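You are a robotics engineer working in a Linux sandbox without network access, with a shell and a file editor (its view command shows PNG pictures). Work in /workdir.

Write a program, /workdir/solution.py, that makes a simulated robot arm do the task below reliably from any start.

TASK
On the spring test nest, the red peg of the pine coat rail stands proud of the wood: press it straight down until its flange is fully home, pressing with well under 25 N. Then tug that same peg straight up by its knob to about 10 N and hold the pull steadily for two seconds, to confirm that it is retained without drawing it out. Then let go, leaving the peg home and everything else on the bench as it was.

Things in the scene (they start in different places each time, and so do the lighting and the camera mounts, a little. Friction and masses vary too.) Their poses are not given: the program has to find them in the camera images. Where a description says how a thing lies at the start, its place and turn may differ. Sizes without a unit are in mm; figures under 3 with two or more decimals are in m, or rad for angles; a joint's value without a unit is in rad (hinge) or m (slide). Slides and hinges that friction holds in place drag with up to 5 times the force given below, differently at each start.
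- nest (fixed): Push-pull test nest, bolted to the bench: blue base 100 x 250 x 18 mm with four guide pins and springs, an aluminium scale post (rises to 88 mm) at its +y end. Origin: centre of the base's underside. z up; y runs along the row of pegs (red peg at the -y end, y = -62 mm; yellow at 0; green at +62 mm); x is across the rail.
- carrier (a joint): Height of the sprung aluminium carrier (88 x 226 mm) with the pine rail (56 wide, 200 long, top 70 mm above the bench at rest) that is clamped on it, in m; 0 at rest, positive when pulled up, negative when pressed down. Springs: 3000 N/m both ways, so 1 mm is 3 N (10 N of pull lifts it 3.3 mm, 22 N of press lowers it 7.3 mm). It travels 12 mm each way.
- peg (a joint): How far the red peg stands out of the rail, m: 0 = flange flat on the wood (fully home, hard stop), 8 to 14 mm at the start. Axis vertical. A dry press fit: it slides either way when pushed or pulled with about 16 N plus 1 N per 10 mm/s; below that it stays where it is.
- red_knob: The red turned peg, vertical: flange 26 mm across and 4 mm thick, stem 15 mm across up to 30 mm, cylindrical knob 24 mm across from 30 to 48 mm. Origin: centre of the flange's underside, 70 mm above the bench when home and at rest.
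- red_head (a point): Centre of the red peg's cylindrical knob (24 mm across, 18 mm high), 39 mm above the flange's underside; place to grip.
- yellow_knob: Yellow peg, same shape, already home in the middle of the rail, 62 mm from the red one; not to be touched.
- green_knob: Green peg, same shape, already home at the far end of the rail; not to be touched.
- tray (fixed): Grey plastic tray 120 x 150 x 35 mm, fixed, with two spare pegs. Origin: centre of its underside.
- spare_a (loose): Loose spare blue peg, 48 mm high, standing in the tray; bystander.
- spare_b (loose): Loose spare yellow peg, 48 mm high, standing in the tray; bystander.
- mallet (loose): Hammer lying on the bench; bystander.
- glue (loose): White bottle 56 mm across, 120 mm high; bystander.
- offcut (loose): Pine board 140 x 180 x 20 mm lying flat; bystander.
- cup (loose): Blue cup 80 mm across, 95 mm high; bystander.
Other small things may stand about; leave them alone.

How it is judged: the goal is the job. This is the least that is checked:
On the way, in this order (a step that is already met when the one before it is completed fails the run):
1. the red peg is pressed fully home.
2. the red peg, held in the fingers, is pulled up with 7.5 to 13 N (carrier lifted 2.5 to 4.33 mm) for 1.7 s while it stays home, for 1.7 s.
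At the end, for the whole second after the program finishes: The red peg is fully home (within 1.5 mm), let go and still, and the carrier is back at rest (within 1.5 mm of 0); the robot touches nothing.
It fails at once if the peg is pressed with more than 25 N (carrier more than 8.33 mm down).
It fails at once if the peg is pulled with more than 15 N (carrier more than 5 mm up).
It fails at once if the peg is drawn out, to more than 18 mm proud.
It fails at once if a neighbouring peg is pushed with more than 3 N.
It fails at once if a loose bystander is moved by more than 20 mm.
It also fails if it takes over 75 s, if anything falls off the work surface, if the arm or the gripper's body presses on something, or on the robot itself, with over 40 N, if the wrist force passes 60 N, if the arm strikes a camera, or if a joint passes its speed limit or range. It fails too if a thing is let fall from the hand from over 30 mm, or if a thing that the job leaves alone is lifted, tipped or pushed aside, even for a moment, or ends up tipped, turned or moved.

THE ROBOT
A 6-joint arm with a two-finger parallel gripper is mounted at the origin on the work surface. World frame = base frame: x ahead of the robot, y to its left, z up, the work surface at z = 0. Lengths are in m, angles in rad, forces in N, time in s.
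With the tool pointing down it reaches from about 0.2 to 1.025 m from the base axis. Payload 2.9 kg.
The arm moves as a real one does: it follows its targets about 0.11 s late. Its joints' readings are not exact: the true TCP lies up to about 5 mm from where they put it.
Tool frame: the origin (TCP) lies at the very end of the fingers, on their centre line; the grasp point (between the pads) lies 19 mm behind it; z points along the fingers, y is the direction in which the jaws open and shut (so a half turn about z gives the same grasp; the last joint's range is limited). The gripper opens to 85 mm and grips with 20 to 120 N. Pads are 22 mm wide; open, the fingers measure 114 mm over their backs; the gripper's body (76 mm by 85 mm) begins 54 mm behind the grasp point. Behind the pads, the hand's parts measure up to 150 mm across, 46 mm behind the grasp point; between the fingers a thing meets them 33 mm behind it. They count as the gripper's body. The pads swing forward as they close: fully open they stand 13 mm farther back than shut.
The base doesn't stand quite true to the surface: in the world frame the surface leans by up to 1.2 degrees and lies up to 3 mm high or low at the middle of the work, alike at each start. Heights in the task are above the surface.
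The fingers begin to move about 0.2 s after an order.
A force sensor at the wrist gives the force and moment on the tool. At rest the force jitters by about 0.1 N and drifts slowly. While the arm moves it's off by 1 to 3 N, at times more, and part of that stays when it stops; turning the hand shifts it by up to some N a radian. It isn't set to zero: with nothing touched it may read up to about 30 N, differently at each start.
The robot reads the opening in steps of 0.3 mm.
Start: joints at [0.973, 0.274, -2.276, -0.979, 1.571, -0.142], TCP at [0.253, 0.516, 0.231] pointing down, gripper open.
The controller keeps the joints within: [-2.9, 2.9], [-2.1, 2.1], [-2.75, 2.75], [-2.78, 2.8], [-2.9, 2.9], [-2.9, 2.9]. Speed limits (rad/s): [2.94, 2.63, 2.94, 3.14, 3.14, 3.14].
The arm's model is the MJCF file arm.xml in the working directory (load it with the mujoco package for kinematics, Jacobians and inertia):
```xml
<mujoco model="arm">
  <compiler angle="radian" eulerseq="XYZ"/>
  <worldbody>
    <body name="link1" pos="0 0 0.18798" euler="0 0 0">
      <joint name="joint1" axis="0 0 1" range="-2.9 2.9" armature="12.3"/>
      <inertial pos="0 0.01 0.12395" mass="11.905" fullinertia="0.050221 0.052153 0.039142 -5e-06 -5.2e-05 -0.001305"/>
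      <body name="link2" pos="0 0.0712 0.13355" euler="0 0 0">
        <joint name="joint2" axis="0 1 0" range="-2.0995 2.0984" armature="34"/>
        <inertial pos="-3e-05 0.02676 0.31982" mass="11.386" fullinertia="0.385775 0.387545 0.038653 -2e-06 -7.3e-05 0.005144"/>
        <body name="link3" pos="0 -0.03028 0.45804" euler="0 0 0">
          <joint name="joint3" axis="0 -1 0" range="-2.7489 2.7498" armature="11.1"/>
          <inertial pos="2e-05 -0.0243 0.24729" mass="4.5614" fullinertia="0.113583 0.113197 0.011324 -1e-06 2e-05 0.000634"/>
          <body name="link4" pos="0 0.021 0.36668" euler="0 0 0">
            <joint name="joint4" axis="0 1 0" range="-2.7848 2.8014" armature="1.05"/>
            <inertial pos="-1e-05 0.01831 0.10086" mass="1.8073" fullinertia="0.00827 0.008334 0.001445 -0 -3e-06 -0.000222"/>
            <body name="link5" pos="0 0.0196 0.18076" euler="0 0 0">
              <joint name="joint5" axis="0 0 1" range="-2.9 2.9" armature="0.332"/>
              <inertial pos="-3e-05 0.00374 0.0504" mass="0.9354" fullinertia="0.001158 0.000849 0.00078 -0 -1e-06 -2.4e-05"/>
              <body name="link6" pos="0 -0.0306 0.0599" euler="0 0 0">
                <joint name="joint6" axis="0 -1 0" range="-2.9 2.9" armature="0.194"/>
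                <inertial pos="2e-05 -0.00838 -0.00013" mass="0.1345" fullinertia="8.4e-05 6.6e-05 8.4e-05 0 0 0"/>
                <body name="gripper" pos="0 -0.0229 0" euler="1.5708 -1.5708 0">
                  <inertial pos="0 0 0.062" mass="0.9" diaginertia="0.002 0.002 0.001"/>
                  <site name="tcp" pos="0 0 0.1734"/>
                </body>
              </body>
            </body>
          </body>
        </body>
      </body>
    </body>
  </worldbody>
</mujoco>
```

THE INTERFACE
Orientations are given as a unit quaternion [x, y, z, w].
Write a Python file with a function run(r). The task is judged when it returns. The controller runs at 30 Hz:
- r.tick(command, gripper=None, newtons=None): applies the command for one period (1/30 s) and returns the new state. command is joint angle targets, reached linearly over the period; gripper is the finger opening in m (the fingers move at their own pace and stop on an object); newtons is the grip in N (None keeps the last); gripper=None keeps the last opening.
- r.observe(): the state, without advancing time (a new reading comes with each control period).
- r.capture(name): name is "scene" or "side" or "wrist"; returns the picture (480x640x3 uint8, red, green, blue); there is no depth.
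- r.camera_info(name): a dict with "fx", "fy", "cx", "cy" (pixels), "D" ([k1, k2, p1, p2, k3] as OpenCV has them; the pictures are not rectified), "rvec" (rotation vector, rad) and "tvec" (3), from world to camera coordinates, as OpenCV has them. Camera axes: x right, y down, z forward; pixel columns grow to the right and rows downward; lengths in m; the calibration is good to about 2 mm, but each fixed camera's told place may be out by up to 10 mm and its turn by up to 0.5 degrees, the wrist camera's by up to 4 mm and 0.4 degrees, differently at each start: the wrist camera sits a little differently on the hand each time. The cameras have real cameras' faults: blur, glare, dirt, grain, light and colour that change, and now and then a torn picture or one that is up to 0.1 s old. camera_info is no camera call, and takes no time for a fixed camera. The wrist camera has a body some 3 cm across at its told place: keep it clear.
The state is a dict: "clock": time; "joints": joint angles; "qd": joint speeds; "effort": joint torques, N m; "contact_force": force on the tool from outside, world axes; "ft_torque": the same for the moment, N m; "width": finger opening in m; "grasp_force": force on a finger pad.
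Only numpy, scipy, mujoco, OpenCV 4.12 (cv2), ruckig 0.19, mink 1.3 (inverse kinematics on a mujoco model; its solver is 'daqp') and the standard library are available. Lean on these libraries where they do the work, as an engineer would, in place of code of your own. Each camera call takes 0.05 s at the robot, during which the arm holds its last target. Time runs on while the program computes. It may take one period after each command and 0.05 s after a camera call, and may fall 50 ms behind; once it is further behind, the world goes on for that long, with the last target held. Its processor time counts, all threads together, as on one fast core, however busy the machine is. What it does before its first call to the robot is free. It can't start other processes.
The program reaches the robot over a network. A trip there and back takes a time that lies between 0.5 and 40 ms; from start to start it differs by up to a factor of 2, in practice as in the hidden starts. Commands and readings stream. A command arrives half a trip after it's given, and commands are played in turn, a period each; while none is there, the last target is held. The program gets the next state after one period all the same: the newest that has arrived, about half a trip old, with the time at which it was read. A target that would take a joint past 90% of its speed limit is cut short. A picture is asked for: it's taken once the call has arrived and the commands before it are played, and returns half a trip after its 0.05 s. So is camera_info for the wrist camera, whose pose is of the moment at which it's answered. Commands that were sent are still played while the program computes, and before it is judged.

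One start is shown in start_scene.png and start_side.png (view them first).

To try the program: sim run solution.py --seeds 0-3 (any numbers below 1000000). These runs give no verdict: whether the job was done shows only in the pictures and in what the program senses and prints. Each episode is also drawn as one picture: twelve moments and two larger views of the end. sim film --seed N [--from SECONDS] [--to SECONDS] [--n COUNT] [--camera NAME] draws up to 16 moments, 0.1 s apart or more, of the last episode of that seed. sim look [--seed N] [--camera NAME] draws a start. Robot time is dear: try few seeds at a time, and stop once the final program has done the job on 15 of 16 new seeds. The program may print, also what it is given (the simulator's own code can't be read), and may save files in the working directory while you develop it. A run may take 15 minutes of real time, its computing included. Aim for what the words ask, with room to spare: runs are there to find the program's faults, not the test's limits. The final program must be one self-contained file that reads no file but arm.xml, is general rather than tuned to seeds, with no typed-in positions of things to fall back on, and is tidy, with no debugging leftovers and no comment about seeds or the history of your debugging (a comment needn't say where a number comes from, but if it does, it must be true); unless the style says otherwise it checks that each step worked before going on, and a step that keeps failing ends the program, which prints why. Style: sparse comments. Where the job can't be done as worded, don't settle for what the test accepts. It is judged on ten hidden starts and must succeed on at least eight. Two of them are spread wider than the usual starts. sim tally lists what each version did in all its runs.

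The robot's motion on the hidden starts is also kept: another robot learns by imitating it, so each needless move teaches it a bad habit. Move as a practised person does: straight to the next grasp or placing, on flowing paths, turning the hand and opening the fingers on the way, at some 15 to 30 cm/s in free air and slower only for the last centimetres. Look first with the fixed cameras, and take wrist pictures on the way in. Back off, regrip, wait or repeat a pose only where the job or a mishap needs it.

View /workdir/start_scene.png

View /workdir/start_side.png

```bash
cd /workdir; ls -la; sim --help; cat arm.xml | head -5; nproc
```

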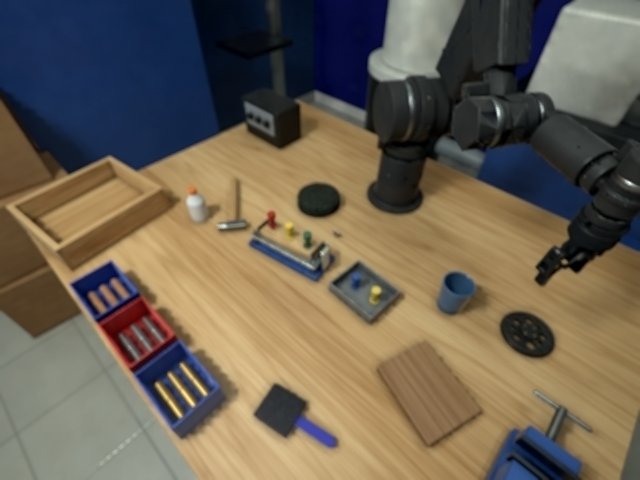

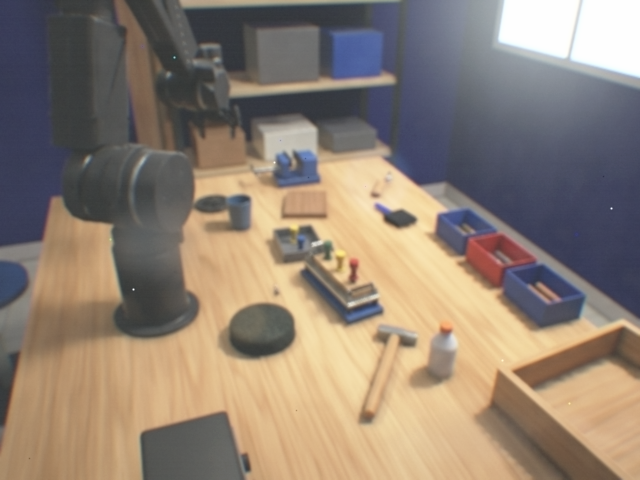

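```text
total 680
drwxr-xr-x  3 agent agent   4096 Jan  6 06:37 .
drwxr-xr-x 23 root  root    4096 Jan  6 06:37 ..
-rw-r--r--  1 agent agent   2091 Jan  1  1970 arm.xml
drwxr-xr-x  2 agent agent   4096 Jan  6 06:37 pics
-rw-r--r--  1 agent agent 357519 Jan  1  1970 start_scene.png
-rw-r--r--  1 agent agent 318969 Jan  1  1970 start_side.png
usage: sim [-h] {run,look,film,tally} ...

positional arguments:
  {run,look,film,tally}

options:
  -h, --help            show this help message and exit
<mujoco model="arm">
  <compiler angle="radian" eulerseq="XYZ"/>
  <worldbody>
    <body name="link1" pos="0 0 0.18798" euler="0 0 0">
      <joint name="joint1" axis="0 0 1" range="-2.9 2.9" armature="12.3"/>
4
```

```bash
cd /workdir; for c in run look film tally; do sim $c --help; done; sim look --seed 1; sim look --seed 1 --camera wrist; ls pics; python -c "import matplotlib"
```

```text
usage: sim run [-h] [--seeds SEEDS] [--film] program

positional arguments:
  program

options:
  -h, --help     show this help message and exit
  --seeds SEEDS
  --film
usage: sim look [-h] [--seed SEED] [--camera CAMERA]

options:
  -h, --help       show this help message and exit
  --seed SEED
  --camera CAMERA
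usage: sim film [-h] [--seed SEED] [--from START] [--to STOP] [--n N]
                [--camera CAMERA]

options:
  -h, --help       show this help message and exit
  --seed SEED
  --from START
  --to STOP
  --n N
  --camera CAMERA
usage: sim tally [-h] [program]

positional arguments:
  program

options:
  -h, --help  show this help message and exit
picture: /workdir/pics/look_1.png
picture: /workdir/pics/look_2.png
look_1.png
look_2.png
Traceback (most recent call last):
  File "<string>", line 1, in <module>
    import matplotlib
ModuleNotFoundError: No module named 'matplotlib'
```

View /workdir/pics/look_1.png

View /workdir/pics/look_2.png

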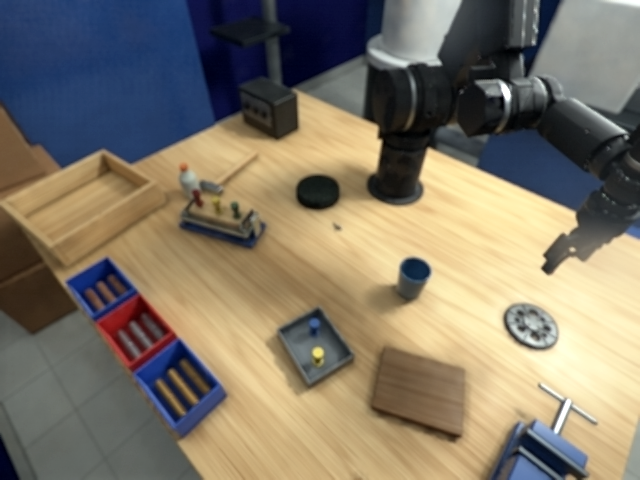

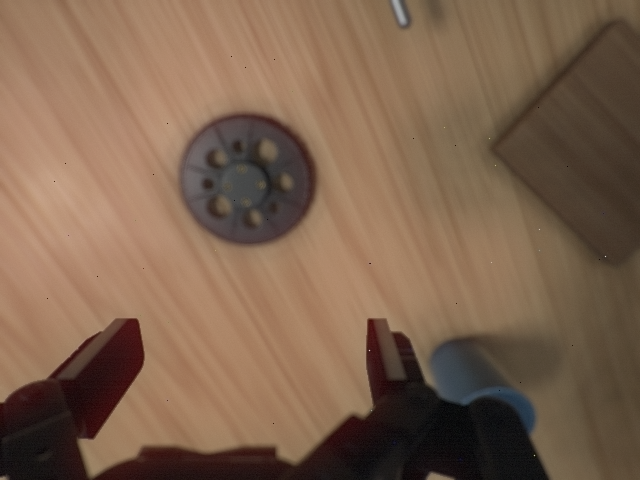

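```bash
cd /workdir; mkdir -p data; cat > probe.py <<'E'
import numpy as np, cv2, pickle, glob
def run(r):
    n=len(glob.glob('data/p*.pkl'))
    d={'s':r.observe()}
    for c in ('scene','side','wrist'):
        d[c]=(r.capture(c),r.camera_info(c))
    pickle.dump(d,open('data/p%02d.pkl'%n,'wb'))
    if n<2:
        print(d['s']); 
        for c in ('scene','side','wrist'): print(c,d[c][1])
E
sim run probe.py --seeds 0-7; ls data
```

```text
seed 0: ran (1.57 s)
  peaks (forces smoothed over 0.04 s; joint_speed as a share of its limit): {'wrist_N': 0.02, 'joint_speed': 0.0}
  printed:
    {'clock': 0.0, 'joints': array([ 0.97269046,  0.27428075, -2.2761509 , -0.97845982,  1.57080174,
           -0.14235963]), 'qd': array([ 7.42352567e-04, -5.07854108e-04, -1.49970573e-03, -7.97868822e-04,
           -1.30078066e-03, -9.46280460e-05]), 'effort': array([-7.76225085e-01, -4.98233267e+01,  2.02403099e+01, -8.58508698e+00,
           -1.74477210e-02,  1.65120830e-03]), 'contact_force': array([ 2.45691826,  4.68763328, -7.84958064]), 'ft_torque': array([ 0.10902259, -0.14097878, -0.04918087]), 'grasp_force': 0.0, 'width': 0.08549999999999999}
    scene {'fx': 348.66666666666663, 'fy': 348.66666666666663, 'cx': 319.8333333333333, 'cy': 239.83333333333334, 'D': array([0., 0., 0., 0., 0.]), 'rvec': array([ 1.02373319,  2.47911494, -0.93379552]), 'tvec': array([ 0.27760329, -0.16980721,  1.25218958])}
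    side {'fx': 537.64, 'fy': 537.64, 'cx': 319.5, 'cy': 239.5, 'D': array([0., 0., 0., 0., 0.]), 'rvec': array([ 2.05712058, -0.3800412 ,  0.20311673]), 'tvec': array([-0.40636985,  0.16302248,  1.27751172])}
    wrist {'fx': 392.52, 'fy': 392.01, 'cx': 320.34, 'cy': 238.27, 'D': array([-0.05225,  0.05887,  0.00064,  0.00106, -0.01966]), 'rvec': array([-2.75300918,  0.6412707 ,  0.10471916]), 'tvec': array([-0.02209471,  0.50373325,  0.5615938 ])}
seed 1: ran (1.52 s)
  peaks (forces smoothed over 0.04 s; joint_speed as a share of its limit): {'wrist_N': 0.02, 'joint_speed': 0.0}
  printed:
    {'clock': 0.0, 'joints': array([ 0.97271813,  0.27430612, -2.2761895 , -0.97848737,  1.57080955,
           -0.14228644]), 'qd': array([-0.00034909,  0.00026154, -0.00126692, -0.00020667,  0.00173637,
            0.00128252]), 'effort': array([-7.75366924e-01, -4.98285160e+01,  2.02422685e+01, -8.58449929e+00,
           -1.30747241e-02,  3.75346778e-03]), 'contact_force': array([ 0.68851715, -4.49350098, -2.02478542]), 'ft_torque': array([-0.03949851,  0.02471597, -0.05557725]), 'grasp_force': 0.0, 'width': 0.08549999999999999}
    scene {'fx': 348.66666666666663, 'fy': 348.66666666666663, 'cx': 319.8333333333333, 'cy': 239.83333333333334, 'D': array([0., 0., 0., 0., 0.]), 'rvec': array([ 1.0663238 ,  2.44967466, -0.93293876]), 'tvec': array([ 0.26450951, -0.19175807,  1.22027235])}
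    side {'fx': 537.64, 'fy': 537.64, 'cx': 319.5, 'cy': 239.5, 'D': array([0., 0., 0., 0., 0.]), 'rvec': array([ 2.06177484, -0.41992338,  0.18178278]), 'tvec': array([-0.39760019,  0.17959362,  1.27516768])}
    wrist {'fx': 392.52, 'fy': 392.01, 'cx': 320.34, 'cy': 238.27, 'D': array([-0.05225,  0.05887,  0.00064,  0.00106, -0.01966]), 'rvec': array([-2.75300938,  0.64127045,  0.10471912]), 'tvec': array([-0.022096  ,  0.50373391,  0.56159094])}
seed 2: ran (1.52 s)
  peaks (forces smoothed over 0.04 s; joint_speed as a share of its limit): {'wrist_N': 0.02, 'joint_speed': 0.0}
  printed:
    {'clock': 0.0, 'joints': array([ 0.97275538,  0.27430706, -2.2761717 , -0.9784624 ,  1.57077945,
           -0.14226424]), 'qd': array([-0.00054591, -0.00072388,  0.00108454,  0.00042847,  0.0009716 ,
           -0.00125517]), 'effort': array([-7.76210869e-01, -4.98320043e+01,  2.02401553e+01, -8.58516588e+00,
           -1.70886393e-02, -2.78232325e-03]), 'contact_force': array([-0.18400644, -1.6920423 , -6.74285621]), 'ft_torque': array([ 0.06702692,  0.08811942, -0.02272168]), 'grasp_force': 0.0, 'width': 0.08549999999999999}
    scene {'fx': 348.66666666666663, 'fy': 348.66666666666663, 'cx': 319.8333333333333, 'cy': 239.83333333333334, 'D': array([0., 0., 0., 0., 0.]), 'rvec': array([ 1.04528431,  2.47203871, -0.96934465]), 'tvec': array([ 0.2967803 , -0.18252729,  1.25057079])}
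    side {'fx': 537.64, 'fy': 537.64, 'cx': 319.5, 'cy': 239.5, 'D': array([0., 0., 0., 0., 0.]), 'rvec': array([ 2.08164131, -0.39586021,  0.21698417]), 'tvec': array([-0.41891522,  0.17183565,  1.27799595])}
    wrist {'fx': 392.52, 'fy': 392.01, 'cx': 320.34, 'cy': 238.27, 'D': array([-0.05225,  0.05887,  0.00064,  0.00106, -0.01966]), 'rvec': array([-2.75300938,  0.64127045,  0.10471912]), 'tvec': array([-0.02209999,  0.5037381 ,  0.56158989])}
seed 3: ran (1.52 s)
  peaks (forces smoothed over 0.04 s; joint_speed as a share of its limit): {'wrist_N': 0.02, 'joint_speed': 0.0}
  printed:
    {'clock': 0.0, 'joints': array([ 0.97272854,  0.27430208, -2.27619934, -0.97846555,  1.5708468 ,
           -0.14230102]), 'qd': array([-0.00080584,  0.0007719 ,  0.00025359,  0.00074265, -0.00029655,
           -0.00088453]), 'effort': array([-7.79523020e-01, -4.98378650e+01,  2.02392637e+01, -8.58072614e+00,
           -1.52212186e-02, -4.99229268e-04]), 'contact_force': array([2.22008125, 0.01176378, 0.24774069]), 'ft_torque': array([-0.00481294, -0.02852897, -0.00955257]), 'grasp_force': 0.0, 'width': 0.08549999999999999}
    scene {'fx': 348.66666666666663, 'fy': 348.66666666666663, 'cx': 319.8333333333333, 'cy': 239.83333333333334, 'D': array([0., 0., 0., 0., 0.]), 'rvec': array([ 1.04827141,  2.47044087, -0.95491682]), 'tvec': array([ 0.29715141, -0.18262767,  1.24639287])}
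    side {'fx': 537.64, 'fy': 537.64, 'cx': 319.5, 'cy': 239.5, 'D': array([0., 0., 0., 0., 0.]), 'rvec': array([ 2.06276614, -0.39149256,  0.21938655]), 'tvec': array([-0.39844732,  0.16667168,  1.25714888])}
    wrist {'fx': 392.52, 'fy': 392.01, 'cx': 320.34, 'cy': 238.27, 'D': array([-0.05225,  0.05887,  0.00064,  0.00106, -0.01966]), 'rvec': array([-2.75300938,  0.64127045,  0.10471912]), 'tvec': array([-0.02209647,  0.50373474,  0.56159213])}
seed 4: ran (1.54 s)
  peaks (forces smoothed over 0.04 s; joint_speed as a share of its limit): {'wrist_N': 0.02, 'joint_speed': 0.0}
  printed:
    {'clock': 0.0, 'joints': array([ 0.97272465,  0.27430728, -2.27617951, -0.97844336,  1.57081533,
           -0.14230291]), 'qd': array([-0.0002194 ,  0.00035706, -0.00036807, -0.0008455 , -0.00071322,
            0.00028081]), 'effort': array([-7.76901012e-01, -4.98350748e+01,  2.02392460e+01, -8.58359655e+00,
           -2.06277274e-02, -2.09726459e-03]), 'contact_force': array([-5.5487468 , -0.48290778, -1.66759371]), 'ft_torque': array([ 0.00524608,  0.17037732, -0.05329237]), 'grasp_force': 0.0, 'width': 0.08549999999999999}
    scene {'fx': 348.66666666666663, 'fy': 348.66666666666663, 'cx': 319.8333333333333, 'cy': 239.83333333333334, 'D': array([0., 0., 0., 0., 0.]), 'rvec': array([ 1.06647507,  2.43425667, -0.96961413]), 'tvec': array([ 0.25069964, -0.16787412,  1.2674915 ])}
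    side {'fx': 537.64, 'fy': 537.64, 'cx': 319.5, 'cy': 239.5, 'D': array([0., 0., 0., 0., 0.]), 'rvec': array([ 2.07413758, -0.35159774,  0.17430865]), 'tvec': array([-0.38581022,  0.16178607,  1.31475552])}
    wrist {'fx': 392.52, 'fy': 392.01, 'cx': 320.34, 'cy': 238.27, 'D': array([-0.05225,  0.05887,  0.00064,  0.00106, -0.01966]), 'rvec': array([-2.75300925,  0.64127045,  0.104719  ]), 'tvec': array([-0.02209515,  0.50373271,  0.56159036])}
seed 5: ran (1.57 s)
  peaks (forces smoothed over 0.04 s; joint_speed as a share of its limit): {'wrist_N': 0.02, 'joint_speed': 0.0}
  printed:
    {'clock': 0.0, 'joints': array([ 0.97273063,  0.27427794, -2.27618671, -0.97850775,  1.57082058,
           -0.14233768]), 'qd': array([ 0.00038198,  0.00164903, -0.00068861, -0.00154969,  0.00050169,
           -0.00011944]), 'effort': array([-7.76509575e-01, -4.98423277e+01,  2.02352823e+01, -8.58177258e+00,
           -2.16898539e-02,  1.91065719e-03]), 'contact_force': array([ 1.05830528, -5.50836243, -1.0822524 ]), 'ft_torque': array([-0.34142058, -0.11181981,  0.22641871]), 'grasp_force': 0.0, 'width': 0.08549999999999999}
    scene {'fx': 348.66666666666663, 'fy': 348.66666666666663, 'cx': 319.8333333333333, 'cy': 239.83333333333334, 'D': array([0., 0., 0., 0., 0.]), 'rvec': array([ 0.98422502,  2.49013743, -0.94995974]), 'tvec': array([ 0.31305707, -0.15847806,  1.2372288 ])}
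    side {'fx': 537.64, 'fy': 537.64, 'cx': 319.5, 'cy': 239.5, 'D': array([0., 0., 0., 0., 0.]), 'rvec': array([ 2.04381909, -0.41875203,  0.18902377]), 'tvec': array([-0.38577584,  0.20398971,  1.28295062])}
    wrist {'fx': 392.52, 'fy': 392.01, 'cx': 320.34, 'cy': 238.27, 'D': array([-0.05225,  0.05887,  0.00064,  0.00106, -0.01966]), 'rvec': array([-2.75300918,  0.6412707 ,  0.10471916]), 'tvec': array([-0.02209924,  0.50373776,  0.56159168])}
seed 6: ran (1.54 s)
  peaks (forces smoothed over 0.04 s; joint_speed as a share of its limit): {'wrist_N': 0.02, 'joint_speed': 0.0}
  printed:
    {'clock': 0.0, 'joints': array([ 0.97268797,  0.27427339, -2.27618771, -0.97847742,  1.57077025,
           -0.14226901]), 'qd': array([-0.00090013,  0.00134409,  0.00019714, -0.00097012, -0.00049039,
            0.00039856]), 'effort': array([-7.78131569e-01, -4.98354925e+01,  2.02398934e+01, -8.57988803e+00,
           -1.33013304e-02,  1.83783318e-03]), 'contact_force': array([-2.43266634,  6.24903863,  0.69277402]), 'ft_torque': array([0.16385619, 0.0542659 , 0.02664992]), 'grasp_force': 0.0, 'width': 0.08549999999999999}
    scene {'fx': 348.66666666666663, 'fy': 348.66666666666663, 'cx': 319.8333333333333, 'cy': 239.83333333333334, 'D': array([0., 0., 0., 0., 0.]), 'rvec': array([ 1.05091509,  2.47471053, -0.93301489]), 'tvec': array([ 0.27502016, -0.18573378,  1.24617731])}
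    side {'fx': 537.64, 'fy': 537.64, 'cx': 319.5, 'cy': 239.5, 'D': array([0., 0., 0., 0., 0.]), 'rvec': array([ 2.05961111, -0.34394482,  0.21841229]), 'tvec': array([-0.40336436,  0.17232207,  1.28351844])}
    wrist {'fx': 392.52, 'fy': 392.01, 'cx': 320.34, 'cy': 238.27, 'D': array([-0.05225,  0.05887,  0.00064,  0.00106, -0.01966]), 'rvec': array([-2.75300925,  0.64127045,  0.104719  ]), 'tvec': array([-0.022096  ,  0.50373384,  0.56159116])}
seed 7: ran (1.53 s)
  peaks (forces smoothed over 0.04 s; joint_speed as a share of its limit): {'wrist_N': 0.02, 'joint_speed': 0.0}
  printed:
    {'clock': 0.0, 'joints': array([ 0.97269811,  0.27430822, -2.2761936 , -0.97851838,  1.57081555,
           -0.14232872]), 'qd': array([-6.76278105e-04,  4.29327520e-05,  1.64257279e-04,  1.15380779e-06,
            1.32397652e-03, -1.00695729e-03]), 'effort': array([-7.77003769e-01, -4.98310307e+01,  2.02366859e+01, -8.57611403e+00,
           -2.01209017e-02, -5.43513709e-03]), 'contact_force': array([ 1.3154894 , -4.38673567,  0.4816382 ]), 'ft_torque': array([-0.08657697, -0.03119874, -0.00895925]), 'grasp_force': 0.0, 'width': 0.08549999999999999}
    scene {'fx': 348.66666666666663, 'fy': 348.66666666666663, 'cx': 319.8333333333333, 'cy': 239.83333333333334, 'D': array([0., 0., 0., 0., 0.]), 'rvec': array([ 1.0499498 ,  2.46681601, -0.96979878]), 'tvec': array([ 0.29096303, -0.17185325,  1.21174997])}
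    side {'fx': 537.64, 'fy': 537.64, 'cx': 319.5, 'cy': 239.5, 'D': array([0., 0., 0., 0., 0.]), 'rvec': array([ 2.06319001, -0.40782409,  0.17362807]), 'tvec': array([-0.37225609,  0.17317144,  1.30204987])}
    wrist {'fx': 392.52, 'fy': 392.01, 'cx': 320.34, 'cy': 238.27, 'D': array([-0.05225,  0.05887,  0.00064,  0.00106, -0.01966]), 'rvec': array([-2.75300922,  0.64127044,  0.10471906]), 'tvec': array([-0.02209576,  0.50373263,  0.56158735])}
8 run
p00.pkl
p01.pkl
```

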